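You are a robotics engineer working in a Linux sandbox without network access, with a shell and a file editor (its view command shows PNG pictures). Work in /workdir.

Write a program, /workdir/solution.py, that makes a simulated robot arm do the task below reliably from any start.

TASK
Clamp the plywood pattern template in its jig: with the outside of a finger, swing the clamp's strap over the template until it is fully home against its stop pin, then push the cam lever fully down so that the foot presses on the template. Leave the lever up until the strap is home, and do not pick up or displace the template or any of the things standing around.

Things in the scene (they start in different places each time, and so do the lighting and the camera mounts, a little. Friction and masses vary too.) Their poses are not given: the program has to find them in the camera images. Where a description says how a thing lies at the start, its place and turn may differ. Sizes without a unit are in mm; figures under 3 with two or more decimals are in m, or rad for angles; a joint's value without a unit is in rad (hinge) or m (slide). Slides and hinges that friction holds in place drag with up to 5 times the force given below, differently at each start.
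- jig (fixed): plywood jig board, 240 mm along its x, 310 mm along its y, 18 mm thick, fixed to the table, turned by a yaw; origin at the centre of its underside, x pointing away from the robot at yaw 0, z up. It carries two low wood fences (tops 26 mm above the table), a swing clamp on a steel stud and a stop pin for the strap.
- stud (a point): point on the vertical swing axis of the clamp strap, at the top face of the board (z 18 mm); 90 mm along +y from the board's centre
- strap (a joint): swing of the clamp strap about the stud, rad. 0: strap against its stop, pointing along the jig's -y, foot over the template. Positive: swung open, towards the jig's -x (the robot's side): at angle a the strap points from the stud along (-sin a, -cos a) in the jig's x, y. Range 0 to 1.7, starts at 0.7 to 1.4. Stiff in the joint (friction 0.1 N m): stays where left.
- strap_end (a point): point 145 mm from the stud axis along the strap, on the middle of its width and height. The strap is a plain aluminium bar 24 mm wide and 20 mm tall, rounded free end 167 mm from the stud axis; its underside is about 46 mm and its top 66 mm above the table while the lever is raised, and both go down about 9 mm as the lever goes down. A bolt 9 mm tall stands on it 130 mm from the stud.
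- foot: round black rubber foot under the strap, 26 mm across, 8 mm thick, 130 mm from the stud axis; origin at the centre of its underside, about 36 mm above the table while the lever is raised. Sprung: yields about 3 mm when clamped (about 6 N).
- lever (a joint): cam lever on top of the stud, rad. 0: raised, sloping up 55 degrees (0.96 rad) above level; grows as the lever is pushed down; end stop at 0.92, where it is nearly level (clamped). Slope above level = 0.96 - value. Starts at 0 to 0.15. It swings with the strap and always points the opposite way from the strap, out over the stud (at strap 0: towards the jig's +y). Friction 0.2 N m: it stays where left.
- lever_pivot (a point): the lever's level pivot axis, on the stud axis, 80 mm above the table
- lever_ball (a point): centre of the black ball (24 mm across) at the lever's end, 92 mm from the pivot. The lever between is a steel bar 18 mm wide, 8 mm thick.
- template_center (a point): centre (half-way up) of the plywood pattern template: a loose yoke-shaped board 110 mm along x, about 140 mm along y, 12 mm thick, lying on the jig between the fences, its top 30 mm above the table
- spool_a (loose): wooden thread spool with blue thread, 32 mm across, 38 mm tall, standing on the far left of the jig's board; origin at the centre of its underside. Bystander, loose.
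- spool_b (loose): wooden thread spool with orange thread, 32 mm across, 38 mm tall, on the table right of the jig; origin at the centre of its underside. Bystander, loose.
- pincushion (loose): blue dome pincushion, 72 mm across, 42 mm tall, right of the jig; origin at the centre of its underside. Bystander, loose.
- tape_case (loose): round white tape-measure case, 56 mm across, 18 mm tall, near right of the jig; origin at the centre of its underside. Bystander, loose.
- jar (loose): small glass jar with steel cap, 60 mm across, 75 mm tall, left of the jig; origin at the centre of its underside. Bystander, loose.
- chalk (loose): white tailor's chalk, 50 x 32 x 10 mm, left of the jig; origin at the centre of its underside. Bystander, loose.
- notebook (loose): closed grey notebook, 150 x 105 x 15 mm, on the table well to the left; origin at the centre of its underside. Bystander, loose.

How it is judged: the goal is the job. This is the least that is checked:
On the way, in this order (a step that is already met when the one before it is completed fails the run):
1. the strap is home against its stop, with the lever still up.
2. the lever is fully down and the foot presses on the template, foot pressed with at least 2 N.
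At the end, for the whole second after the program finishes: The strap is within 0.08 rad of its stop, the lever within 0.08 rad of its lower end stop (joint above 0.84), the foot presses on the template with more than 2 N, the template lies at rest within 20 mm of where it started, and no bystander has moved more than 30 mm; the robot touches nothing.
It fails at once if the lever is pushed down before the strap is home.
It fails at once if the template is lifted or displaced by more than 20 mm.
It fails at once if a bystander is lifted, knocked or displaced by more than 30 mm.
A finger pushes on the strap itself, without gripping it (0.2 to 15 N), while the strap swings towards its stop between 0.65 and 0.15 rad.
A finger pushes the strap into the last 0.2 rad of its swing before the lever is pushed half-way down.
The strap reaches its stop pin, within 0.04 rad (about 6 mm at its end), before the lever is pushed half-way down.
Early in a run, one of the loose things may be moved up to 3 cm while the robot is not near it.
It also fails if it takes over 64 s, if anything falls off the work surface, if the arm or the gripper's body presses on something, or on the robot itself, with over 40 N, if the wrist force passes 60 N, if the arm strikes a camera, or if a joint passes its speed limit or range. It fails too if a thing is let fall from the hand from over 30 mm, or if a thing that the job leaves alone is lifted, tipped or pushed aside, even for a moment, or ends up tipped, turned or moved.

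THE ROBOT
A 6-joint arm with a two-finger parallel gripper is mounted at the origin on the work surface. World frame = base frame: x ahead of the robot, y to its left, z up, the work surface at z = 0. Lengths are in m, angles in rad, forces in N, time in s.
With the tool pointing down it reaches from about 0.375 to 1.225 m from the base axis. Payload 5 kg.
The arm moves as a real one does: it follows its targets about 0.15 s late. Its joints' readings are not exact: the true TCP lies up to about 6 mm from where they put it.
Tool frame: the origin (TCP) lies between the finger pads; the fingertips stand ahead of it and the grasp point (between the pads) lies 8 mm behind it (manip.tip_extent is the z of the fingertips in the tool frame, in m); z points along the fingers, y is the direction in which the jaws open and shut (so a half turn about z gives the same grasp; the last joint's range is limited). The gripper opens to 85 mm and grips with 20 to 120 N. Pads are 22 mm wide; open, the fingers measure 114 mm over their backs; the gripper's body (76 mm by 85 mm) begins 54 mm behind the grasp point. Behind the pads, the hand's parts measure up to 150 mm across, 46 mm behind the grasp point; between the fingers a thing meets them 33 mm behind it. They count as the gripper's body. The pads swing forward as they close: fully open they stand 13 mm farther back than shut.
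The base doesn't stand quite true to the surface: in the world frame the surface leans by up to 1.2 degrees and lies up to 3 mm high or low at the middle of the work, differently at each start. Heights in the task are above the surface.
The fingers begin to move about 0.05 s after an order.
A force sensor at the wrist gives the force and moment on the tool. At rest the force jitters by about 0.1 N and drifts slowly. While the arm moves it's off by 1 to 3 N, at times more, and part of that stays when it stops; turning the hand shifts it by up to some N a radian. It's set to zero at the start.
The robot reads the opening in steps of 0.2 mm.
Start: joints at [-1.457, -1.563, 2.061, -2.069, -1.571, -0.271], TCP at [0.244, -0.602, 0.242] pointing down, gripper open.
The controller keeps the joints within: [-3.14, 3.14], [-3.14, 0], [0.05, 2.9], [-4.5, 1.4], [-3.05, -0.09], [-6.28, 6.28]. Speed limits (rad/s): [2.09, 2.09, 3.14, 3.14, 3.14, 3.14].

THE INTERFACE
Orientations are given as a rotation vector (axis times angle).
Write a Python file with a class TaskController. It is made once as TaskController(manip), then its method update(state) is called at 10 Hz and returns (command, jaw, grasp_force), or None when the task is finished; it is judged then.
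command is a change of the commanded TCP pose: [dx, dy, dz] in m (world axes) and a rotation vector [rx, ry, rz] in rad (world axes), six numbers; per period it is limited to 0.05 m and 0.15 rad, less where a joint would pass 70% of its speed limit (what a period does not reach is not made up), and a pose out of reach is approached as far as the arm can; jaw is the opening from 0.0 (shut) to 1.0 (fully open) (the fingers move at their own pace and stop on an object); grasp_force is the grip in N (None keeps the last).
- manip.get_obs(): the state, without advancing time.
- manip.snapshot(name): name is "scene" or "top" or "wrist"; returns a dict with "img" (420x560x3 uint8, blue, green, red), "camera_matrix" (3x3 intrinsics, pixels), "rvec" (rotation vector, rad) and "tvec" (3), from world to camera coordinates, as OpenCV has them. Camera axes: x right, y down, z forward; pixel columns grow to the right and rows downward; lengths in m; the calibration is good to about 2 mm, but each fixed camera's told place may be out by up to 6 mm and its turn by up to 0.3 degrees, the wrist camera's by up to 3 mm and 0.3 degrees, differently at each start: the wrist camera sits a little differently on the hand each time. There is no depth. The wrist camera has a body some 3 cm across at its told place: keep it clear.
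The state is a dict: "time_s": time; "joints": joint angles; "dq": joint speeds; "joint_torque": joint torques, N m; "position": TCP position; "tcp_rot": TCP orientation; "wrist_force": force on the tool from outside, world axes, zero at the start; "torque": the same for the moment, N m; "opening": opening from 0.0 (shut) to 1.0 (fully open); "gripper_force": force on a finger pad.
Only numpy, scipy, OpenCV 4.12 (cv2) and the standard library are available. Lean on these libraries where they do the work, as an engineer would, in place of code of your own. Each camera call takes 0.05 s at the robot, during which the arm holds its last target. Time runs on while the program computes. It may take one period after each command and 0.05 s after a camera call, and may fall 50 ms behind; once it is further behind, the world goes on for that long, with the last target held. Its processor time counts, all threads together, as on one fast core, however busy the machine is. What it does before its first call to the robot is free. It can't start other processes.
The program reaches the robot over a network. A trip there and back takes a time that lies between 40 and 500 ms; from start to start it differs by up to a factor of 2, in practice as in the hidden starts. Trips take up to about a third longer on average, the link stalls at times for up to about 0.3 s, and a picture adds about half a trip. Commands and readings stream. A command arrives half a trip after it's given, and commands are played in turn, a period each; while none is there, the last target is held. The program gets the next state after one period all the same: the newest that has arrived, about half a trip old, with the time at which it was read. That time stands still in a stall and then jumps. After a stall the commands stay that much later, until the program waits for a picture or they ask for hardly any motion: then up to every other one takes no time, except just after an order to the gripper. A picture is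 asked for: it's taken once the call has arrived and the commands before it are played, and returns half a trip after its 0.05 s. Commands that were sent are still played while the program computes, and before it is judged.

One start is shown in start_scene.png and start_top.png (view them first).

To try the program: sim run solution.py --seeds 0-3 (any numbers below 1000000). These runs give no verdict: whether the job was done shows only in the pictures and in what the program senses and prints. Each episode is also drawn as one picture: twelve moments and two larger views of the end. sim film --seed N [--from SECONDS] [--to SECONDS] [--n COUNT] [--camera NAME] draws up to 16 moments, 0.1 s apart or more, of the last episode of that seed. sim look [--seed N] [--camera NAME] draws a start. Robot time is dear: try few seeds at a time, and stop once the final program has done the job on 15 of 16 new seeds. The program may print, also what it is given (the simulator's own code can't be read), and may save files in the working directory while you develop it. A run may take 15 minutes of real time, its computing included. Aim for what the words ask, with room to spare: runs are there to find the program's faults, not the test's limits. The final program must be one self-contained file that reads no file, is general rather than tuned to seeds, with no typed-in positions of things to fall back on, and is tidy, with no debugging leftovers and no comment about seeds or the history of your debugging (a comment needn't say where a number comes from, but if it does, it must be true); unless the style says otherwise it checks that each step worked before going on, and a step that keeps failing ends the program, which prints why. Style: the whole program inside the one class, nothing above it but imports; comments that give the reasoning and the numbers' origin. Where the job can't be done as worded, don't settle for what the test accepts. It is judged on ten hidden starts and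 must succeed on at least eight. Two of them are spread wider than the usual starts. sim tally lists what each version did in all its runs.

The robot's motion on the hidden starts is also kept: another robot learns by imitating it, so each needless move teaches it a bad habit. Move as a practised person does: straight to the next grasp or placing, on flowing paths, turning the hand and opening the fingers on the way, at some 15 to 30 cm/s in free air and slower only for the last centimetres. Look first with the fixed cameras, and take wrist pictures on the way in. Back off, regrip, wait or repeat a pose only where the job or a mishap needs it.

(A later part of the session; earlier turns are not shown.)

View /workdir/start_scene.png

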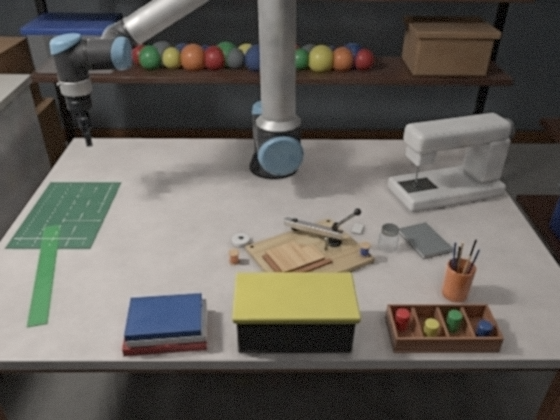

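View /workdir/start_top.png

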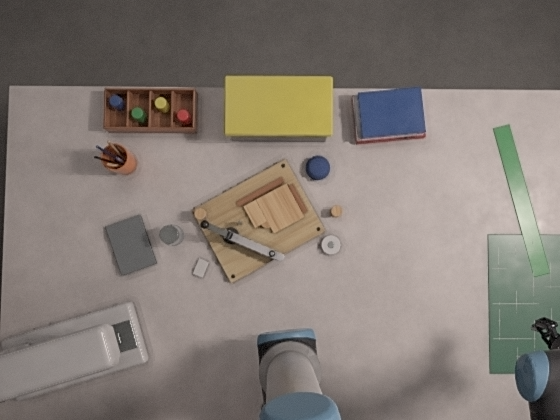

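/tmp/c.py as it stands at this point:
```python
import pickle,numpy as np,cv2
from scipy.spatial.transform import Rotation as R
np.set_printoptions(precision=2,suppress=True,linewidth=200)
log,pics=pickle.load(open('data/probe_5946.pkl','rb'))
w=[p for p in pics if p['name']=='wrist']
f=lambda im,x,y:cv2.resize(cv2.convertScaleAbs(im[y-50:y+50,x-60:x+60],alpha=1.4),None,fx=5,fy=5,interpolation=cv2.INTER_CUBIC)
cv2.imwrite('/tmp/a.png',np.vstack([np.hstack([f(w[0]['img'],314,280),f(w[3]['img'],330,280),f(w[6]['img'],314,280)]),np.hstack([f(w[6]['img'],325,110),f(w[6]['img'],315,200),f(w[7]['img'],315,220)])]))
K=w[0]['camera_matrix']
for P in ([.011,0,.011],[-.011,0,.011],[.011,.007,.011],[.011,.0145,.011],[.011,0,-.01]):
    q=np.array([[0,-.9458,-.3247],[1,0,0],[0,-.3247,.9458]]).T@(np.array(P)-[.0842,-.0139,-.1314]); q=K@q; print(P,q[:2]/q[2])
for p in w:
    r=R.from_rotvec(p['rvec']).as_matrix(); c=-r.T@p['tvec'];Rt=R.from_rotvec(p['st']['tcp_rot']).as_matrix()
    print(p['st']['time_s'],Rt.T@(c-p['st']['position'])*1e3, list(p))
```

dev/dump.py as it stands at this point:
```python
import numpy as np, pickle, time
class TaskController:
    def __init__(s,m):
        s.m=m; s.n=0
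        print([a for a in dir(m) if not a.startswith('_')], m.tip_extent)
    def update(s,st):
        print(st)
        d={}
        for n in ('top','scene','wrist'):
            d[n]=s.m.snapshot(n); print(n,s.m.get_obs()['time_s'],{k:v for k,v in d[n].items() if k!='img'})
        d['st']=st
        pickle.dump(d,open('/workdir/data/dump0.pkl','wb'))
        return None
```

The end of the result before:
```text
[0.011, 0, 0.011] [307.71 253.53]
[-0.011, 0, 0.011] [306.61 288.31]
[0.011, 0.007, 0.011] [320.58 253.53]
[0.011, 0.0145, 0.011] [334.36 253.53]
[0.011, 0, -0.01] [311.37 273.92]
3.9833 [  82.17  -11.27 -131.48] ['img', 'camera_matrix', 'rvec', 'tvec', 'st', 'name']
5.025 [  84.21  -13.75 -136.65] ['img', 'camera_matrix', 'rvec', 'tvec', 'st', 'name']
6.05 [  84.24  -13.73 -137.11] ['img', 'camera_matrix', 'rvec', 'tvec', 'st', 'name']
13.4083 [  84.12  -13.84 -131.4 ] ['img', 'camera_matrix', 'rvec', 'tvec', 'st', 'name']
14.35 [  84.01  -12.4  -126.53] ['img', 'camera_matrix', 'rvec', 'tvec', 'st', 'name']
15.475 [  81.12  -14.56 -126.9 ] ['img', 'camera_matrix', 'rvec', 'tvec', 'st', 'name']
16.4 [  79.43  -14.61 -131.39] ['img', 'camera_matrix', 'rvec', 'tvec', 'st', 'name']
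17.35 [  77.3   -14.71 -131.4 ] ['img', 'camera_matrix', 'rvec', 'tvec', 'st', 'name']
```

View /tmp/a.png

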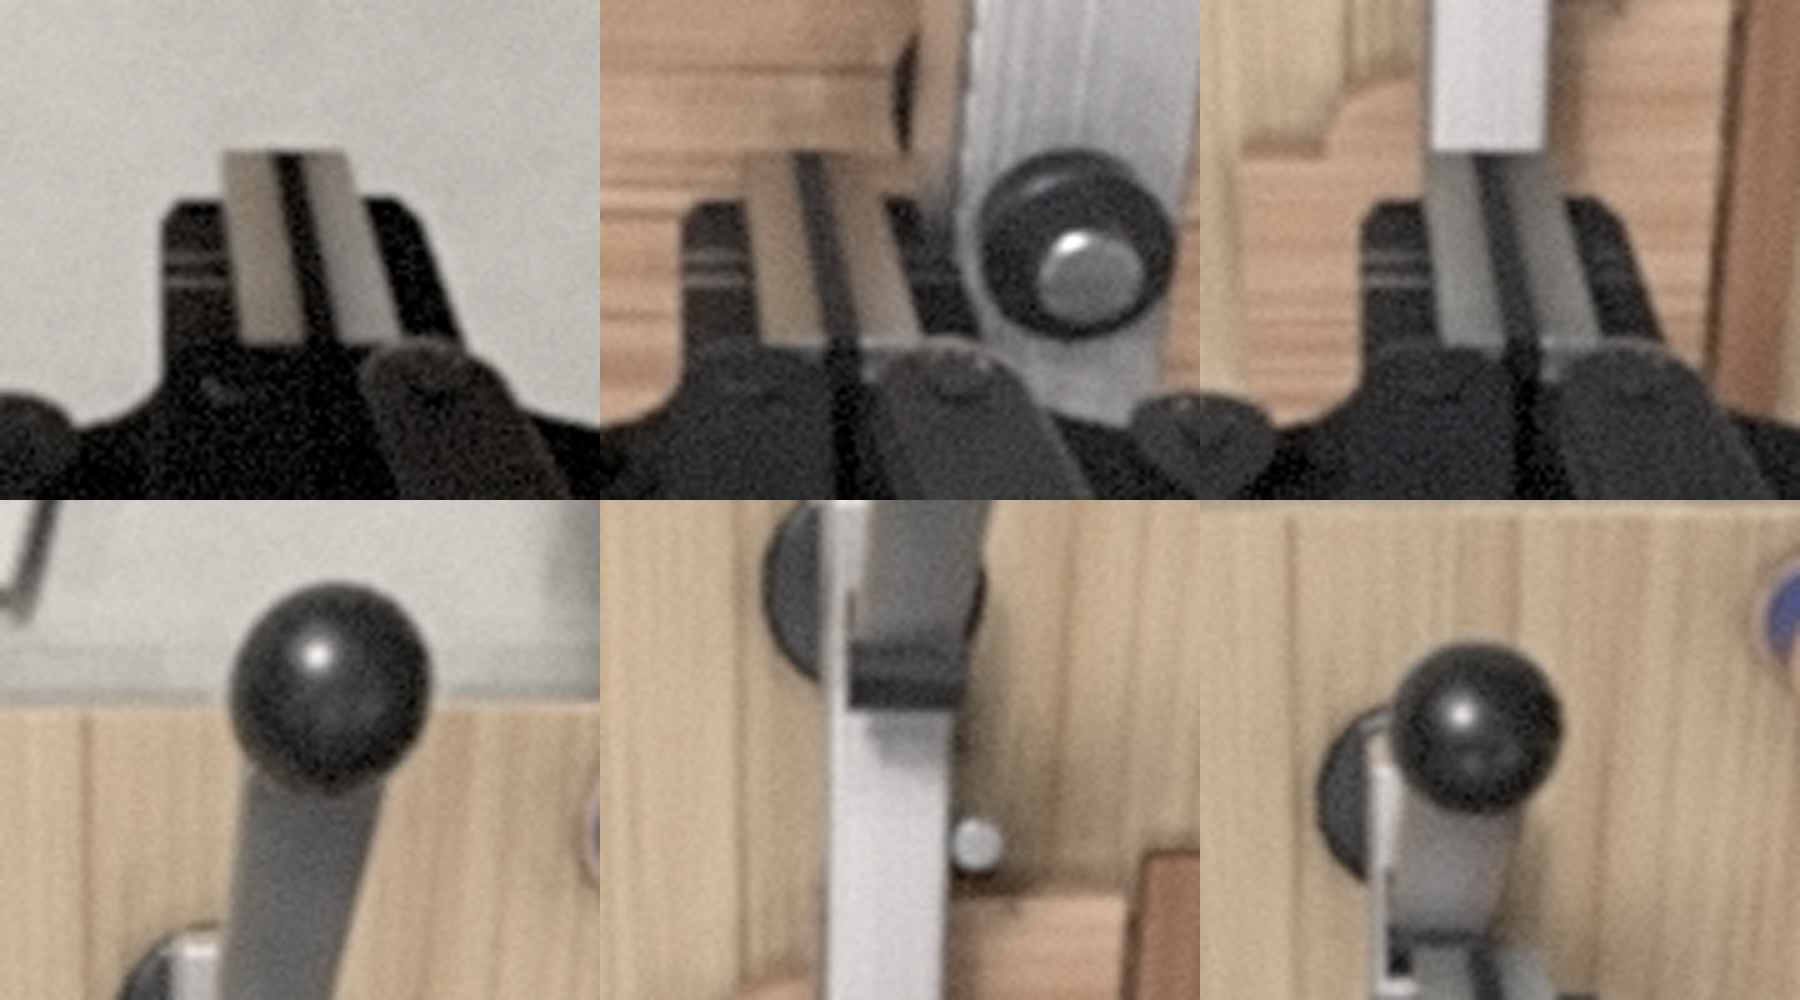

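```bash
cd /workdir; cat > solution.py <<'E'
import cv2
import numpy as np
from scipy.interpolate import BPoly
from scipy.linalg import solve_triangular
from scipy.ndimage import gaussian_filter1d, map_coordinates
from scipy.optimize import least_squares
from scipy.spatial.transform import Rotation


class TaskController:
    """Swings the clamp's strap home and presses its cam lever down, with shut fingers.

    The top camera finds the jig, and a wrist picture on the way in refines it. The back of a
    finger sweeps the strap to its pin. A second wrist picture, on the way to the lever, checks
    the strap and finds the ball, which the fingertips then press down its arc. Both strokes end
    by feel, because both stops are too stiff to be met by position alone.

    The clamp is described by one vector, `clamp`, with a covariance: the stud's foot on the
    table (x, y, z), the table's lean (about x, y), the jig's yaw, the strap's angle and the
    lever's angle. A hand pose is the fingertips' (x, y, z) and the heading of the tool's x axis.
    """

    YAW, STRAP, LEVER = 5, 6, 7

    # Sizes from the task description (m, rad); heights are above the table.
    BOARD_HALF = (0.120, 0.155)
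    BOARD_TOP = 0.018
    STUD_Y = 0.090
    STRAP_HALF = 0.012
    STRAP_TOP = 0.066
    PIVOT_Z = 0.080
    LEVER_LENGTH = 0.092
    LEVER_SLOPE = 0.96
    LEVER_END = 0.92
    BALL_RADIUS = 0.012
    # The board's corner screws in the jig's frame, measured in the pictures. The far left one
    # is left out because a spool stands in front of it.
    SCREWS = ((-0.105, 0.140), (-0.105, -0.140), (0.105, -0.140))

    # The finger pushes on the last straight part of the strap, where the least force is needed,
    # with its tip just under the strap's underside (46 mm) and 14 mm clear of the template.
    PUSH_RADIUS = 0.142
    PUSH_Z = 0.044
    FINGER = 0.0145     # thickness of a finger: (114 mm over the backs - 85 mm opening) / 2
    SEAM_END = (0.011, 0.0, 0.011)

    PERIOD = 0.1
    GRIP = 80.0         # shut firmly, the two fingers brace each other
    TRAVEL = 0.28       # m/s in free air
    GLANCE = 0.07       # m/s at a wrist picture, which holds the target for a moment
    ACCELERATION = 0.45
    TURN_RATE = 1.1     # rad/s; the interface allows 1.5
    CREEP = 0.006       # m/s onto a stop
    LEAD = 0.0022       # how far the target may run ahead of the arm while it creeps
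    OVERLOAD = 35.0     # N; the stiffest lever needs 1 N m / 53 mm = 19 N
    TRIES = 3

    class Failure(Exception):
        """A step that cannot be completed; the message says why."""

    def __init__(self, manip):
        self.manip = manip
        self.state = None
        self.target = None
        self.clamp = None
        self.covariance = None
        self.mount_error = np.zeros(3)
        self.script = self.job()

    def update(self, state):
        self.state = state
        try:
            return next(self.script, None)
        except self.Failure as failure:
            print(f"Stopped: {failure}.")
            return None

    # ------------------------------------------------------------------ the job

    def job(self):
        tool = Rotation.from_rotvec(self.state["tcp_rot"]).as_matrix()
        self.target = np.r_[self.fingertips(), np.arctan2(tool[1, 0], tool[0, 0])]
        self.insist(self.look_from_above, "the top camera does not show the jig and its strap")
        yield from self.approach()
        self.insist(self.look_at_strap, "the wrist camera does not show the jig and its strap")

        for _ in range(self.TRIES):
            felt = yield from self.swing_strap()
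            yield from self.rise_to_lever()
            self.insist(self.look_at_lever, "the wrist camera does not show the strap and lever")
            if felt and abs(self.clamp[self.STRAP]) < 0.03:
                break
        else:
            raise self.Failure("the strap does not go home against its pin")
        print(f"Strap home: seen at {self.clamp[self.STRAP]:.3f} rad, "
              f"with the lever at {self.clamp[self.LEVER]:.2f} rad.")

        for _ in range(self.TRIES):
            felt = yield from self.press_lever()
            yield from self.lift_off()
            self.insist(self.look_at_ball, "the wrist camera does not show the lever's ball")
            if abs(self.clamp[self.STRAP]) > 0.07:
                raise self.Failure("the strap has swung off its pin under the lever's press")
            if felt and self.clamp[self.LEVER] > 0.84:
                break
        else:
            raise self.Failure("the lever does not go down to its end stop")
        print(f"Clamped: lever seen at {self.clamp[self.LEVER]:.2f} rad, "
              f"strap at {self.clamp[self.STRAP]:.3f} rad.")

    def insist(self, look, complaint):
        if not any(look() for _ in range(self.TRIES)):
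            raise self.Failure(complaint)

    def approach(self):
        """Travel to above the strap's open side, shutting the fingers and turning on the way."""
        view = self.pose(self.PUSH_RADIUS, -0.035, 0.160)
        bend = view + 0.2 * (self.target - view)
        bend[2:] = self.target[2], view[3]
        yield from self.follow([(self.curve(self.target, bend, view), self.TRAVEL)],
                               end=self.GLANCE)

    def swing_strap(self):
        """Drop behind the strap and sweep it to its pin. True if the pin was felt."""
        r, z = self.PUSH_RADIUS, self.PUSH_Z
        side = -self.STRAP_HALF - self.FINGER
        # The curve down passes the strap some 15 mm off and joins the arc 4 mm short of it.
        last = 0.003 / r
        first = max(self.clamp[self.STRAP] + 0.004 / r, 2 * last)
        down = self.curve(self.target, self.pose(r, side - 0.025, 0.100, first),
                          self.pose(r, side - 0.030, z, first), self.pose(r, side, z, first))
        arc = np.array([self.pose(r, side, z, a) for a in np.linspace(first, last, 80)])
        clear = yield from self.follow([(down, 0.20), (arc[:3], 0.05), (arc[2:], 0.14)],
                                       start=self.GLANCE, end=self.CREEP, gentle=0.02)
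        onward = self.pose(r, side + 1.0, z, 0.0)[:3] - self.pose(r, side, z, 0.0)[:3]
        return clear and (yield from self.creep(onward, reach=0.015, rise=2.5))

    def rise_to_lever(self):
        """Leave the strap sideways, so as not to drag it, and arch towards the raised ball."""
        r = self.PUSH_RADIUS
        side = -self.STRAP_HALF - self.FINGER
        away = self.pose(r, side - 0.020, self.PUSH_Z + 0.005, 0.0)
        high = self.pose(r - 0.030, side, 0.190, 0.0)
        view = self.pose(0.005, -0.005, 0.190, 0.0)
        yield from self.follow([(self.curve(self.target, away, high, view), self.TRAVEL)],
                               end=self.GLANCE, guarded=False)

    def press_lever(self):
        """Come down on the ball and take it along its arc. True if the end stop was felt."""
        last = self.LEVER_END - 0.004 / self.LEVER_LENGTH
        first = min(self.clamp[self.LEVER] - 0.06, last - 0.06)
        arc = np.array([self.press_pose(a) for a in np.linspace(first, last, 80)])
        # Join the arc along its own direction, from well above the ball.
        tangent = (arc[1] - arc[0]) / np.linalg.norm(arc[1] - arc[0])
        down = self.curve(self.target, arc[0] - 0.02 * tangent, arc[0])
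        clear = yield from self.follow([(down, 0.15), (arc[:8], 0.045), (arc[7:], 0.09)],
                                       start=self.GLANCE, end=self.CREEP, gentle=0.02)
        onward = (arc[-1] - arc[-2])[:3]
        return clear and (yield from self.creep(onward / np.linalg.norm(onward),
                                                reach=0.012, rise=3.5))

    def press_pose(self, lever):
        """Hand pose with the flat fingertips on top of the ball at this lever angle.

        A grippy fingertip that only followed the ball's centre would rub backwards on the
        turning ball and could lock the steep lever. So it rolls with the ball, which moves the
        contact 11 mm along the 22 mm wide tip, and it runs 6 % ahead, so that friction helps.
        """
        slope = self.LEVER_SLOPE - lever
        out = self.LEVER_LENGTH * np.cos(slope)
        roll = self.BALL_RADIUS * (lever - self.LEVER_END) + 0.06 * (out - self.LEVER_LENGTH)
        height = self.PIVOT_Z + self.LEVER_LENGTH * np.sin(slope) + self.BALL_RADIUS
        # Drifting 1 mm sideways over the stroke keeps the strap on its pin, not off it.
        return self.pose(-(out + roll + 0.005), -0.001 * lever, height)

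    def lift_off(self):
        """Rise clear of the lever, to where the wrist camera sees the ball past the fingers."""
        above = self.target + [0.0, 0.0, 0.060, 0.0]
        yield from self.follow([(self.curve(self.target, above), 0.20)], guarded=False)

    # ------------------------------------------------------------------ geometry

    def on_jig(self, clamp, points):
        """World place of points given along the jig's axes from the stud's foot."""
        turn = Rotation.from_euler("zxy", clamp[[self.YAW, 3, 4]])
        return clamp[:3] + np.asarray(points, float) @ turn.as_matrix().T

    def on_strap(self, clamp, along, side, z, angle=None):
        """World place of points `along` the strap and to its `side` (positive towards the pin)."""
        a = clamp[self.STRAP] if angle is None else angle
        x, y = side * np.cos(a) - along * np.sin(a), -side * np.sin(a) - along * np.cos(a)
        return self.on_jig(clamp, np.stack(np.broadcast_arrays(x, y, z), axis=-1))

    def ball(self, clamp, lever=None):
        slope = self.LEVER_SLOPE - (clamp[self.LEVER] if lever is None else lever)
        return self.on_strap(clamp, -self.LEVER_LENGTH * np.cos(slope), 0.0,
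                             self.PIVOT_Z + self.LEVER_LENGTH * np.sin(slope))

    def pose(self, along, side, z, angle=None):
        """Hand pose with a finger's back square to the strap and the camera towards the lever."""
        a = self.clamp[self.STRAP] if angle is None else angle
        return np.r_[self.on_strap(self.clamp, along, side, z, a),
                     self.clamp[self.YAW] - a + np.pi / 2]

    def fingertips(self):
        return self.state["position"] - [0.0, 0.0, self.manip.tip_extent]

    # ------------------------------------------------------------------ motion

    @staticmethod
    def curve(*poses):
        """Bezier curve with these control poses."""
        return BPoly(np.array(poses)[:, None, :], [0, 1])(np.linspace(0, 1, 80))

    def command(self, pose):
        step = pose - self.target
        self.target = pose
        return np.r_[step[:3], 0.0, 0.0, step[3]], 0.0, self.GRIP

    def follow(self, pieces, start=0.0, end=0.0, gentle=0.0, guarded=True):
        """Run through joined (poses, top speed) pieces without stopping. False if blocked.

        Over the last `gentle` metres the speed falls in step with the distance left, which
        lets the lagging arm catch up before a stop.
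        """
        path = np.vstack([pieces[0][0][:1]] + [poses[1:] for poses, _ in pieces])
        speed = np.concatenate([[start]] + [np.full(len(p) - 1, top) for p, top in pieces])
        steps = np.diff(path, axis=0)
        length = np.linalg.norm(steps[:, :3], axis=1) + 1e-9
        done = np.r_[0.0, np.cumsum(length)]
        left = done[-1] - done
        speed[1:] = np.minimum(speed[1:], self.TURN_RATE * length / (abs(steps[:, 3]) + 1e-9))
        speed[-1] = end
        if gentle:
            speed = np.minimum(speed, end + 0.08 * left / gentle)
        # Limit the acceleration: no point may be faster than any other point's limit allows.
        reachable = speed ** 2 + 2 * self.ACCELERATION * abs(done[:, None] - done)
        speed = np.sqrt(reachable.min(axis=1))
        time = np.r_[0.0, np.cumsum(2 * length / (speed[:-1] + speed[1:]))]

        for t in np.linspace(0, time[-1], int(np.ceil(time[-1] / self.PERIOD)) + 1)[1:]:
            if guarded and np.linalg.norm(self.state["wrist_force"]) > self.OVERLOAD:
                return False
            yield self.command(np.array([np.interp(t, time, column) for column in path.T]))
        return True

    def creep(self, direction, reach, rise):
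        """Edge on until the force against the hand has risen by `rise`. False if it never does.

        The rise is counted from the drag over the last stretch, which takes out the joint's
        friction and the sensor's offset. The target stays close to the last reading, so that
        a stall of the link cannot pile up motion against the stop.
        """
        origin, advance, drag = self.target, 0.0, []
        for _ in range(60):
            arm = (self.fingertips() - origin[:3]) @ direction
            force = -self.state["wrist_force"] @ direction
            if drag and force > np.percentile(drag, 40) + rise:
                return True
            if arm > reach or force > self.OVERLOAD:
                break
            drag.append(force)
            advance += np.clip(arm + self.LEAD - advance, 0.0, self.CREEP * self.PERIOD)
            yield self.command(origin + np.r_[advance * direction, 0.0])
        return False

    # ------------------------------------------------------------------ looking

    def look_from_above(self):
        view = self.picture("top")
        self.clamp = self.find_board(view)
        if self.clamp is None:
            return False
        # The height and the lean are as uncertain as the task says; the rest as the coarse search.
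        self.covariance = np.diag(np.square([.01, .01, .003, .012, .012, .05, 1.0, .1]))
        screws = self.find_screws(view, 0.0008)
        if len(screws) < 2:
            return False
        self.fuse(screws)
        edge = self.find_strap(view)
        if edge:
            self.fuse(edge)
        return bool(edge)

    def look_at_strap(self):
        view = self.picture("wrist")
        self.find_mount_error(view)
        view = self.corrected(view)
        # The top camera and the arm may disagree by their combined errors, some 15 mm.
        self.loosen(place=(.012, .012, .004), yaw=.006, strap=.05)
        screws = self.find_screws(view, 0.0003)
        if len(screws) < 2:
            return False
        self.fuse(screws)
        edge = self.find_strap(view)
        if edge:
            self.fuse(edge)
        return bool(edge)

    def look_at_lever(self):
        view = self.corrected(self.picture("wrist"))
        self.loosen(place=(.001, .001, .0005), yaw=.002, strap=1.0, lever=.3)
        edge = self.find_strap(view)
        ball = edge and self.find_ball(view)
        if ball:
            self.fuse(edge + ball + self.find_screws(view, 0.0004))
        return bool(ball)

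    def look_at_ball(self):
        view = self.corrected(self.picture("wrist"))
        self.loosen(place=(.0005, .0005, .0005), yaw=.001, strap=.1, lever=1.0)
        ball = self.find_ball(view)
        if ball:
            self.fuse(ball + self.find_screws(view, 0.0004))
        return bool(ball)

    def loosen(self, place, yaw, strap, lever=0.0):
        """Allow for what has moved, and for the arm's own error changing, since the last look."""
        self.covariance = self.covariance + np.diag(np.square([*place, 0, 0, yaw, strap, lever]))

    def fuse(self, sightings):
        """Fit the clamp to sightings: (place by the model, place as seen, weight matrix)."""
        root = np.linalg.cholesky(self.covariance)
        prior = self.clamp.copy()

        def misfit(clamp):
            seen = [weight @ (model(clamp) - place) for model, place, weight in sightings]
            return np.concatenate([solve_triangular(root, clamp - prior, lower=True)] + seen)

        fit = least_squares(misfit, prior, method="lm")
        self.clamp, self.covariance = fit.x, np.linalg.inv(fit.jac.T @ fit.jac)

    # ------------------------------------------------------------------ pictures

    def picture(self, name):
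        shot = self.manip.snapshot(name)
        turn = cv2.Rodrigues(np.asarray(shot["rvec"], float))[0]
        # Ratios of colours do not change in shadow; the offset keeps dark pixels' noise down.
        blue, green, red = cv2.split(cv2.GaussianBlur(np.float32(shot["img"]), (0, 0), 0.7) + 8)
        return {"K": shot["camera_matrix"], "turn": turn, "eye": -turn.T @ np.ravel(shot["tvec"]),
                "light": (blue + green + red) / 3, "red": red, "warmth": np.log(red / blue)}

    def corrected(self, view):
        return dict(view, eye=view["eye"] + view["turn"].T @ self.mount_error)

    @staticmethod
    def sample(view, channel, points):
        """A channel of the picture at world points of any array shape; 0 outside the picture."""
        pixels = (points - view["eye"]) @ (view["K"] @ view["turn"]).T
        return map_coordinates(view[channel], [pixels[..., 1] / pixels[..., 2],
                                               pixels[..., 0] / pixels[..., 2]], order=1)

    @staticmethod
    def grid(half, step):
        """Square of (u, v, 0) points about the origin; u runs along the rows."""
        n = round(half / step)
        u, v = np.meshgrid(np.arange(-n, n + 1) * step, np.arange(-n, n + 1) * step)
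        return np.dstack([u, v, np.zeros_like(u)])

    @staticmethod
    def ray_weight(view, point, across, along=np.inf):
        """Weight matrix of a point seen with these errors across and along the line of sight."""
        ray = (point - view["eye"]) / np.linalg.norm(point - view["eye"])
        return (np.eye(3) - np.outer(ray, ray)) / across + np.outer(ray, ray) / along

    def find_board(self, view):
        """Coarse pose of the board: a rectangle of its size, wood inside and grey table outside."""
        step = 0.005
        table = self.grid(0.6, step) + [0.7, 0.0, self.BOARD_TOP]     # the arm's reach ahead
        warmth = self.sample(view, "warmth", table)
        # Plywood's log(red / blue) lies about 0.3 above the table's.
        wood = np.float32(np.clip((warmth - np.median(warmth)) / 0.2, 0, 1))
        window = self.grid(0.22, step)
        margin = len(window) // 2
        best, clamp = 0.45, None
        for yaw in np.arange(-1.0, 1.01, 0.04):
            turn = Rotation.from_euler("z", yaw).as_matrix()
            outside = (abs(window @ turn)[..., :2] - self.BOARD_HALF).max(axis=-1)
            inner, outer = abs(outside + 0.01) < 0.01, abs(outside - 0.01) < 0.01
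            kernel = np.float32(inner / inner.sum() - outer / outer.sum())
            _, score, _, (u, v) = cv2.minMaxLoc(cv2.matchTemplate(wood, kernel, cv2.TM_CCORR))
            if score > best:
                stud = table[v + margin, u + margin] + turn[:, 1] * self.STUD_Y
                best, clamp = score, np.array([*stud[:2], 0, 0, 0, yaw, 0, 0])
        return clamp

    def find_screws(self, view, error):
        """Sightings of the screws: dark 10 mm spots with wood all round, near where expected."""
        step = 0.001
        window = self.grid(0.036, step)
        distance = np.linalg.norm(window, axis=-1)
        ring = np.uint8(abs(np.linalg.norm(self.grid(0.010, step), axis=-1) - 0.0095) < 0.0006)
        table = np.median(view["warmth"][::8, ::8])
        sightings = []
        for x, y in self.SCREWS:
            screw = np.array([x, y - self.STUD_Y, self.BOARD_TOP])
            points = self.on_jig(self.clamp, window + screw)
            red = self.sample(view, "red", points)
            around = cv2.erode(red, ring)
            warm = cv2.erode(cv2.blur(self.sample(view, "warmth", points), (3, 3)), ring)
            contrast = 1 - cv2.blur(red, (5, 5)) / np.maximum(around, 1)
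            contrast[(distance > 0.026) | (warm < min(table + 0.08, 0.22))] = 0
            peak = np.unravel_index(contrast.argmax(), contrast.shape)
            if contrast[peak] < 0.2:
                continue
            near = np.linalg.norm(window - window[peak], axis=-1) < 0.0085
            dark = np.clip((1 - red[near] / around[peak]) / contrast[peak] - 0.2, 0, 0.6)
            place = np.average(points[near], axis=0, weights=dark)
            sightings.append((lambda clamp, screw=screw: self.on_jig(clamp, screw), place,
                              self.ray_weight(view, place, error)))
        return sightings

    def find_strap(self, view):
        """Sighting of the strap's upper edge on the pin's side, where grey metal meets wood.

        The wrist camera looks from the other side, so the strap's flank cannot be mistaken
        for it. The stretch used lies beyond the pin, and over the board at any angle.
        """
        angles = np.arange(-0.2, 1.7, 0.003)
        along, gap = np.linspace(0.056, 0.096, 11), np.array([[0.001], [0.002], [0.004]])

        def warmth(side):
            points = self.on_strap(self.clamp, along, side, self.STRAP_TOP, angles[:, None, None])
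            return self.sample(view, "warmth", points).mean(axis=(1, 2))

        step = gaussian_filter1d(warmth(self.STRAP_HALF + gap) - warmth(self.STRAP_HALF - gap), 2)
        best = np.argmax(step - warmth(gap))
        if step[best] < 0.08:
            return []
        near = np.flatnonzero(abs(angles - angles[best]) < 0.05)
        self.clamp[self.STRAP] = angles[near[step[near].argmax()]]

        def edge(clamp, r=along.mean()):
            return self.on_strap(clamp, r, self.STRAP_HALF, self.STRAP_TOP)

        normal = np.cross(edge(self.clamp) - view["eye"], edge(self.clamp, 0.0) - view["eye"])
        return [(edge, edge(self.clamp), normal[None] / np.linalg.norm(normal) / 0.0005)]

    def find_ball(self, view):
        """Sighting of the lever's ball: its outline gives its direction, its size its distance."""
        step, radius = 0.0005, self.BALL_RADIUS
        window = self.grid(0.028, step)
        rim = np.linalg.norm(self.grid(0.016, step), axis=-1) - radius
        inner, outer = abs(rim + 0.002) < 0.0015, abs(rim - 0.002) < 0.0015
        kernel = np.float32(outer / outer.sum() - inner / inner.sum())
        margin = len(kernel) // 2

        def facing(point):
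            """Axes of the plane through this point in which the ball looks round."""
            ray = (point - view["eye"]) / np.linalg.norm(point - view["eye"])
            return Rotation.align_vectors([ray], [[0, 0, 1]])[0].as_matrix().T

        best, centre = 0.35, None
        for lever in np.linspace(0.05, self.LEVER_END, 6):
            guess = self.ball(self.clamp, lever)
            points = guess + window @ facing(guess)
            light = self.sample(view, "light", points)
            light[light == 0] = np.median(light) + 1
            scores = cv2.matchTemplate(np.log(light), kernel, cv2.TM_CCORR)
            _, score, _, (u, v) = cv2.minMaxLoc(scores)
            if score > best:
                best, centre = score, points[v + margin, u + margin]
                self.clamp[self.LEVER] = lever
        if centre is None:
            return []

        # The steepest rise in brightness along each spoke is a point of the outline.
        axes = facing(centre)[:2]
        turn = np.linspace(0, 2 * np.pi, 72, endpoint=False)
        spokes, radii = np.c_[np.cos(turn), np.sin(turn)], np.arange(0.008, 0.016, 0.00005)
        light = self.sample(view, "light", centre + (spokes @ axes)[:, None] * radii[:, None])
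        slope = gaussian_filter1d(light, 8, axis=1, order=1)
        strong = slope.max(axis=1) > 0.5 * np.percentile(slope.max(axis=1), 75)
        outline = (spokes * radii[slope.argmax(axis=1), None])[strong]
        fit = least_squares(lambda c: np.linalg.norm(outline - c[:2], axis=1) - c[2],
                            [0, 0, radius], loss="cauchy", f_scale=0.0002, gtol=1e-14)
        if np.count_nonzero(abs(fit.fun) < 0.0004) < 24:
            return []
        ray = centre + fit.x[:2] @ axes - view["eye"]
        place = view["eye"] + ray * radius * np.hypot(1 / fit.x[2], 1 / np.linalg.norm(ray))
        return [(self.ball, place, self.ray_weight(view, place, 0.0004, 0.002))]

    def find_mount_error(self, view):
        """Correct the wrist camera's told place by where it sees the seam of the shut pads."""
        pass
E
cat > dev/off.py <<'E'
import sys,pickle,numpy as np,time
sys.path.insert(0,'/workdir')
from solution import TaskController as T
np.set_printoptions(precision=4,suppress=True,linewidth=200)
log,pics=pickle.load(open('data/probe_5946.pkl','rb'))
class M:
    tip_extent=.011
    def snapshot(s,n): return s.p
m=M(); c=T(m)
def do(f,i):
    m.p=pics[i]; t=time.process_time(); r=f(); print(f.__name__,i,r,c.clamp,np.sqrt(np.diag(c.covariance)),'%.3f'%(time.process_time()-t))
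for i in (3,2,1):
    do(c.look_from_above,0); do(c.look_at_strap,i)
x,P=c.clamp.copy(),c.covariance.copy()
for i in (5,6): 
    do(c.look_at_strap,i); c.clamp,c.covariance=x.copy(),P.copy()
do(c.look_at_lever,7); do(c.look_at_ball,8)
for i in (7,8):
    m.p=pics[i]; v=c.picture('wrist'); print(c.find_ball(v)[0][1],c.ball(c.clamp))
c.clamp=x
p=np.array([580.5,-141.3,60.9])/1e3
o=c.on_strap(x,0,0,0,0); print([(p-o)@(c.on_strap(x,*e,0)-o) for e in np.eye(3)])
E
python3 dev/off.py
```

```text
look_from_above 0 True [ 0.5937 -0.0009  0.0006 -0.0018  0.0002  0.0551  1.12    0.    ] [0.0007 0.0005 0.0026 0.0108 0.0111 0.0028 0.0133 0.1   ] 0.220
look_at_strap 3 False [ 0.5937 -0.0009  0.0006 -0.0018  0.0002  0.0551  1.12    0.    ] [0.012  0.012  0.0048 0.0108 0.0111 0.0066 0.0517 0.1   ] 0.026
look_from_above 0 True [ 0.5937 -0.0009  0.0006 -0.0018  0.0002  0.0551  1.12    0.    ] [0.0007 0.0005 0.0026 0.0108 0.0111 0.0028 0.0133 0.1   ] 0.202
look_at_strap 2 True [ 0.596   0.0011  0.004  -0.      0.0018  0.0682  1.129   0.    ] [0.0004 0.0003 0.0024 0.0099 0.0107 0.0017 0.0186 0.1   ] 0.062
look_from_above 0 True [ 0.5937 -0.0009  0.0006 -0.0018  0.0002  0.0551  1.12    0.    ] [0.0007 0.0005 0.0026 0.0108 0.0111 0.0028 0.0133 0.1   ] 0.193
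look_at_strap 1 True [ 0.5957  0.0016  0.0042 -0.0008  0.002   0.0684  1.123   0.    ] [0.0004 0.0003 0.0024 0.01   0.0107 0.0016 0.0164 0.1   ] 0.059
look_at_strap 5 False [ 0.5957  0.0016  0.0042 -0.0008  0.002   0.0684  1.123   0.    ] [0.012  0.012  0.0047 0.01   0.0107 0.0062 0.0526 0.1   ] 0.022
look_at_strap 6 True [ 0.5971  0.0008  0.0053 -0.0004  0.002   0.069  -0.002   0.    ] [0.0005 0.0005 0.0021 0.0096 0.0107 0.0025 0.0102 0.1   ] 0.056
look_at_lever 7 True [ 0.5959  0.0005 -0.0004 -0.0109  0.0231  0.0688 -0.0148  0.123 ] [0.0005 0.0004 0.0017 0.0067 0.0059 0.0026 0.0065 0.017 ] 0.113
look_at_ball 8 True [ 0.5955 -0.0006 -0.002  -0.0137  0.0291  0.0689 -0.0228  0.0942] [0.0005 0.0005 0.0013 0.0057 0.0053 0.0027 0.0128 0.0144] 0.087
[0.5949 0.0636 0.143 ] [0.5933 0.0692 0.1389]
[0.595  0.0587 0.1417] [0.5933 0.0692 0.1389]
[np.float64(0.14152483115457182), np.float64(-0.025071080572082304), np.float64(0.05659771491715274)]
```

```bash
cd /workdir; cat >> dev/off.py <<'E'
import cv2
from scipy.spatial.transform import Rotation
out=[]
for i in (7,8):
    m.p=pics[i]; v=c.picture('wrist'); b=c.find_ball(v)[0][1]
    ray=(b-v['eye']); b=v['eye']+ray*(0.1536-v['eye'][2])/ray[2]; print(v['eye'],b)
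    ax=Rotation.align_vectors([ray/np.linalg.norm(ray)],[[0,0,1]])[0].as_matrix().T[:2]
    turn=np.linspace(0,6.283,12,endpoint=False); sp=np.c_[np.cos(turn),np.sin(turn)]; rr=np.arange(.009,.0145,.00025)
    v['raw']=pics[i]['img'].astype(np.float32).mean(2)
    print(rr*1e3); print(c.sample(v,'raw',b+(sp@ax)[:,None]*rr[:,None]).astype(int))
E
python3 dev/off.py | tail -32
```

```text
look_from_above 0 True [ 0.5937 -0.0009  0.0006 -0.0018  0.0002  0.0551  1.12    0.    ] [0.0007 0.0005 0.0026 0.0108 0.0111 0.0028 0.0133 0.1   ] 0.198
look_at_strap 3 False [ 0.5937 -0.0009  0.0006 -0.0018  0.0002  0.0551  1.12    0.    ] [0.012  0.012  0.0048 0.0108 0.0111 0.0066 0.0517 0.1   ] 0.021
look_from_above 0 True [ 0.5937 -0.0009  0.0006 -0.0018  0.0002  0.0551  1.12    0.    ] [0.0007 0.0005 0.0026 0.0108 0.0111 0.0028 0.0133 0.1   ] 0.193
look_at_strap 2 True [ 0.596   0.0011  0.004  -0.      0.0018  0.0682  1.129   0.    ] [0.0004 0.0003 0.0024 0.0099 0.0107 0.0017 0.0186 0.1   ] 0.068
look_from_above 0 True [ 0.5937 -0.0009  0.0006 -0.0018  0.0002  0.0551  1.12    0.    ] [0.0007 0.0005 0.0026 0.0108 0.0111 0.0028 0.0133 0.1   ] 0.218
look_at_strap 1 True [ 0.5957  0.0016  0.0042 -0.0008  0.002   0.0684  1.123   0.    ] [0.0004 0.0003 0.0024 0.01   0.0107 0.0016 0.0164 0.1   ] 0.068
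look_at_strap 5 False [ 0.5957  0.0016  0.0042 -0.0008  0.002   0.0684  1.123   0.    ] [0.012  0.012  0.0047 0.01   0.0107 0.0062 0.0526 0.1   ] 0.026
look_at_strap 6 True [ 0.5971  0.0008  0.0053 -0.0004  0.002   0.069  -0.002   0.    ] [0.0005 0.0005 0.0021 0.0096 0.0107 0.0025 0.0102 0.1   ] 0.065
look_at_lever 7 True [ 0.5959  0.0005 -0.0004 -0.0109  0.0231  0.0688 -0.0148  0.123 ] [0.0005 0.0004 0.0017 0.0067 0.0059 0.0026 0.0065 0.017 ] 0.126
look_at_ball 8 True [ 0.5955 -0.0006 -0.002  -0.0137  0.0291  0.0689 -0.0228  0.0942] [0.0005 0.0005 0.0013 0.0057 0.0053 0.0027 0.0128 0.0144] 0.100
[0.5949 0.0636 0.143 ] [0.5933 0.0692 0.1389]
[0.595  0.0587 0.1417] [0.5933 0.0692 0.1389]
[np.float64(0.14152483115457182), np.float64(-0.025071080572082304), np.float64(0.05659771491715274)]
Traceback (most recent call last):
  File "/workdir/dev/off.py", line 27, in <module>
    m.p=pics[i]; v=c.picture('wrist'); b=c.find_ball(v)[0][1]
                                         ~~~~~~~~~~~~~~^^^
IndexError: list index out of range
```

```bash
cd /workdir; sed -i 's/^out=\[\]/c.clamp[6]=0/' dev/off.py; python3 dev/off.py | tail -28
```

```text
[0.5661 0.0542 0.3324] [0.5933 0.063  0.1536]
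[ 9.    9.25  9.5   9.75 10.   10.25 10.5  10.75 11.   11.25 11.5  11.75 12.   12.25 12.5  12.75 13.   13.25 13.5  13.75 14.   14.25 14.5 ]
[[ 33  36  39  39  39  42  46  48  55  67  81  94 106 114 119 123 124 125 125 125 124 122 122]
 [ 31  34  38  42  46  49  52  62  72  83  93 103 112 121 125 129 129 128 126 124 122 120 118]
 [ 42  47  50  48  47  51  58  67  80  95 110 122 132 137 141 143 142 140 140 140 139 139 139]
 [ 39  40  42  44  46  51  57  66  78  92 107 121 132 138 144 146 147 146 144 144 143 142 142]
 [ 34  35  37  40  44  50  56  62  69  86 104 119 134 140 146 145 145 144 143 143 142 143 143]
 [ 30  32  33  35  36  40  46  54  66  82 103 119 130 141 143 143 142 142 142 143 143 143 143]
 [ 22  20  22  24  29  35  40  49  62  78  98 116 128 137 144 144 143 142 141 140 139 138 137]
 [ 22  17  20  25  28  31  36  47  58  73  88  99 109 117 123 127 128 129 126 124 124 124 122]
 [ 18  15  14  14  12   8  14  26  39  56  70  83  94 104 110 114 117 118 118 117 116 114 113]
 [ 17  18  19  23  30  37  41  45  51  57  64  68  70  71  78  86  92  96 101 106 111 115 117]
 [ 16  12  17  21  23  25  28  30  34  39  44  50  56  58  59  58  55  53  53  54  56  58  58]
 [ 37  35  37  41  42  41  42  44  46  51  56  59  60  61  62  61  60  60  62  64  64  65  66]]
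[0.5719 0.1259 0.3324] [0.5936 0.0629 0.1536]
[ 9.    9.25  9.5   9.75 10.   10.25 10.5  10.75 11.   11.25 11.5  11.75 12.   12.25 12.5  12.75 13.   13.25 13.5  13.75 14.   14.25 14.5 ]
[[ 32  31  30  31  37  42  47  55  64  75  87  98 109 114 118 120 119 118 117 116 116 117 117]
 [ 20  21  19  17  14  22  30  39  51  63  75  87  98 106 114 117 118 119 118 118 116 113 110]
 [ 14  17  22  28  31  35  40  50  61  72  83  93 101 107 111 113 115 115 114 114 114 115 115]
 [ 15  16  19  22  24  27  30  34  41  51  61  68  75  81  87  91  95  98  98  98  99 100 100]
 [ 24  24  24  24  24  25  29  33  39  49  59  62  64  66  69  71  72  72  72  74  75  75  74]
 [ 23  22  24  25  26  29  32  36  44  53  61  67  73  77  80  80  80  79  80  81  83  85  85]
 [ 23  28  33  37  40  44  48  55  65  77  90 102 114 124 130 134 138 140 142 143 143 142 142]
 [ 32  34  37  42  47  51  54  57  64  72  80  85  90  92  92  92  88  84  79  75  71  66  63]
 [ 38  40  45  49  52  54  57  63  71  80  89  98 108 112 113 115 115 115 115 115 116 116 114]
 [ 44  45  45  46  48  51  56  64  72  80  92 103 113 118 119 120 120 120 121 120 118 116 115]
 [ 39  42  43  44  45  51  58  65  74  82  90  98 105 108 111 114 115 116 114 111 109 110 111]
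 [ 39  40  41  42  41  43  48  56  64  74  83  93 100 104 108 112 115 117 118 118 118 118 118]]
```

```bash
cd /workdir; python3 - <<'E'
s=open('solution.py').read()
s=s.replace('''        """Sighting of the lever's ball: its outline gives its direction, its size its distance."""''','''        """Sighting of the lever's black ball, from the centre of its outline."""''')
s=s.replace('''        ray = centre + fit.x[:2] @ axes - view["eye"]
        place = view["eye"] + ray * radius * np.hypot(1 / fit.x[2], 1 / np.linalg.norm(ray))
        return [(self.ball, place, self.ray_weight(view, place, 0.0004, 0.002))]
''','''        # Its size is no guide to its distance: the glossy rim makes it look some 6 % small.
        place = centre + fit.x[:2] @ axes
        return [(self.ball, place, self.ray_weight(view, place, 0.0004))]
''')
s=s.replace('''    def ray_weight(view, point, across, along=np.inf):
        """Weight matrix of a point seen with these errors across and along the line of sight."""''','''    def ray_weight(view, point, error):
        """Weight matrix of a point seen with this error across the line of sight."""''')
s=s.replace("np.outer(ray, ray)) / across + np.outer(ray, ray) / along","np.outer(ray, ray)) / error")
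s=s.replace("yaw=.006, strap=.05","yaw=.012, strap=.05")
s=s.replace("[0.0, 0.0, 0.060, 0.0]","[0.0, 0.0, 0.055, 0.0]")
s=s.replace('''seam of the shut pads."""
        pass
''','''seam of the shut pads."""
        # The pads' side that faces the camera: rows run towards the tip, columns across the seam.
        step = 0.0002
        window = self.grid(0.016, step)[..., [2, 0, 1]] + self.SEAM_END
        turn, eye = self.mount
        points = view["eye"] + (window - eye) @ turn.T @ view["turn"]
        light = np.log(self.sample(view, "light", points) + 1)
        middle, flank, search = len(window) // 2, round(0.0035 / step), round(0.006 / step)
        across = gaussian_filter1d(light[:middle - search].mean(axis=0), 3)
        ridge = (np.roll(across, flank) + np.roll(across, -flank)) / 2 - across
        u = middle - search + ridge[middle - search:middle + search].argmax()
        rise = gaussian_filter1d(light[:, u - 2:u + 3].mean(axis=1), 4, order=1)
        v = 20 + rise[20:-20].argmax()
        error = view["turn"] @ (points[middle, middle] - points[v, u])
        ray = view["turn"] @ (points[v, u] - view["eye"])
        error -= ray * (error @ ray) / (ray @ ray)
        print("seam", window[v, u], ridge[u], rise[v], error)
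        self.seen_error = error
''')
s=s.replace('''        self.insist(self.look_from_above,''','''        wrist = self.picture("wrist")
        self.mount = wrist["turn"] @ tool, tool.T @ (wrist["eye"] - self.state["position"])
        self.insist(self.look_from_above,''')
open('solution.py','w').write(s)
E
cat > dev/tail.py <<'E'

import pickle
_Base=TaskController
class _M:
    def __init__(s,m,pics): s.m=m; s.pics=pics; s.tip_extent=m.tip_extent
    def snapshot(s,n):
        p=s.m.snapshot(n); s.pics.append(dict(p,name=n)); return p
    def get_obs(s): return s.m.get_obs()
class TaskController(_Base):
    def __init__(s,m):
        s.pics=[]; s.log=[]; s.tag=''; super().__init__(_M(m,s.pics))
        np.set_printoptions(precision=4,suppress=True,linewidth=200)
    def insist(s,look,c):
        super().insist(look,c); s.pics[-1]['clamp']=s.clamp.copy(); print('%.1f'%s.state['time_s'],look.__name__,s.clamp)
    def creep(s,d,reach,rise):
        s.tag='creep'; o=s.target.copy(); t=s.state['time_s']
        r=yield from super().creep(d,reach,rise); s.tag=''
        print('creep',r,'arm at %.1f mm, %.1f s'%((s.fingertips()-o[:3])@d*1e3,s.state['time_s']-t),'F %.1f'%(-s.state['wrist_force']@d)); return r
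    def update(s,st):
        r=super().update(st)
        s.log.append(dict(st,cmd=s.target.copy(),tag=s.tag))
        if r is None:
            n='/workdir/data/run_%d.pkl'%int(abs(s.pics[0]['camera_matrix'][0,0])*1000); print(n)
            pickle.dump((s.log,s.pics),open(n,'wb'))
        return r
E
cat > dev/go.sh <<'E'
cd /workdir; cat solution.py dev/tail.py > dev/logged.py; sim run dev/logged.py --seeds $1
E
cat > dev/off.py <<'E'
import sys,pickle,numpy as np,time
from scipy.spatial.transform import Rotation
sys.path.insert(0,'/workdir')
from solution import TaskController as T
np.set_printoptions(precision=4,suppress=True,linewidth=200)
log,pics=pickle.load(open('data/probe_5946.pkl','rb'))
d=pickle.load(open('data/dump0.pkl','rb'))
class M:
    tip_extent=.011
    def snapshot(s,n): return s.p
m=M(); c=T(m)
m.p=d['wrist']; wrist=c.picture('w'); tool=Rotation.from_rotvec(d['st']['tcp_rot']).as_matrix()
c.mount = wrist["turn"] @ tool, tool.T @ (wrist["eye"] - d['st']["position"])
def do(f,i):
    m.p=pics[i]; t=time.process_time(); r=f(); print(f.__name__,i,r,c.clamp,np.sqrt(np.diag(c.covariance)),'%.3f'%(time.process_time()-t))
do(c.look_from_above,0); do(c.look_at_strap,1)
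do(c.look_at_lever,7); do(c.look_at_ball,8)
for p in pics[1:9]:
    m.p=p; c.find_mount_error(c.picture('w'))
E
python3 dev/off.py
```

```text
look_from_above 0 True [ 0.5937 -0.0009  0.0006 -0.0018  0.0002  0.0551  1.12    0.    ] [0.0007 0.0005 0.0026 0.0108 0.0111 0.0028 0.0133 0.1   ] 0.190
seam [0.011  0.001  0.0028] 1.0273843 0.115307465 [-0.0017 -0.0038  0.0008]
look_at_strap 1 True [ 0.5956  0.0016  0.0036 -0.0032  0.0021  0.069   1.12    0.    ] [0.0004 0.0003 0.0024 0.0101 0.0107 0.0017 0.0165 0.1   ] 0.058
look_at_lever 7 True [ 0.5968  0.0009  0.0037  0.0007  0.0108  0.0687 -0.0096  0.1363] [0.0006 0.0004 0.0022 0.008  0.0075 0.0026 0.0068 0.0179] 0.114
look_at_ball 8 True [ 0.597   0.0007  0.0042  0.0025  0.0095  0.0686 -0.0071  0.1322] [0.0006 0.0005 0.0019 0.0068 0.007  0.0028 0.0129 0.0171] 0.077
seam [0.011  0.001  0.0028] 1.0273843 0.115307465 [-0.0017 -0.0038  0.0008]
seam [0.011  0.001  0.0028] 1.0801446 0.119559266 [-0.0017 -0.0038  0.0008]
seam [0.011 0.001 0.003] 1.010468 0.11441568 [-0.0017 -0.0037  0.0008]
seam [0.011  0.0012 0.0036] 0.4537773 0.048600342 [-0.0018 -0.0034  0.0008]
seam [0.011  0.001  0.0034] 0.56839013 0.060627606 [-0.0016 -0.0035  0.0008]
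seam [0.011  0.0008 0.0034] 0.59487724 0.049861293 [-0.0014 -0.0036  0.0007]
seam [0.011  0.001  0.0032] 0.4714141 0.07332535 [-0.0016 -0.0036  0.0008]
seam [0.011  0.001  0.0082] 0.593344 0.020539409 [-0.0012 -0.0013  0.0003]
```

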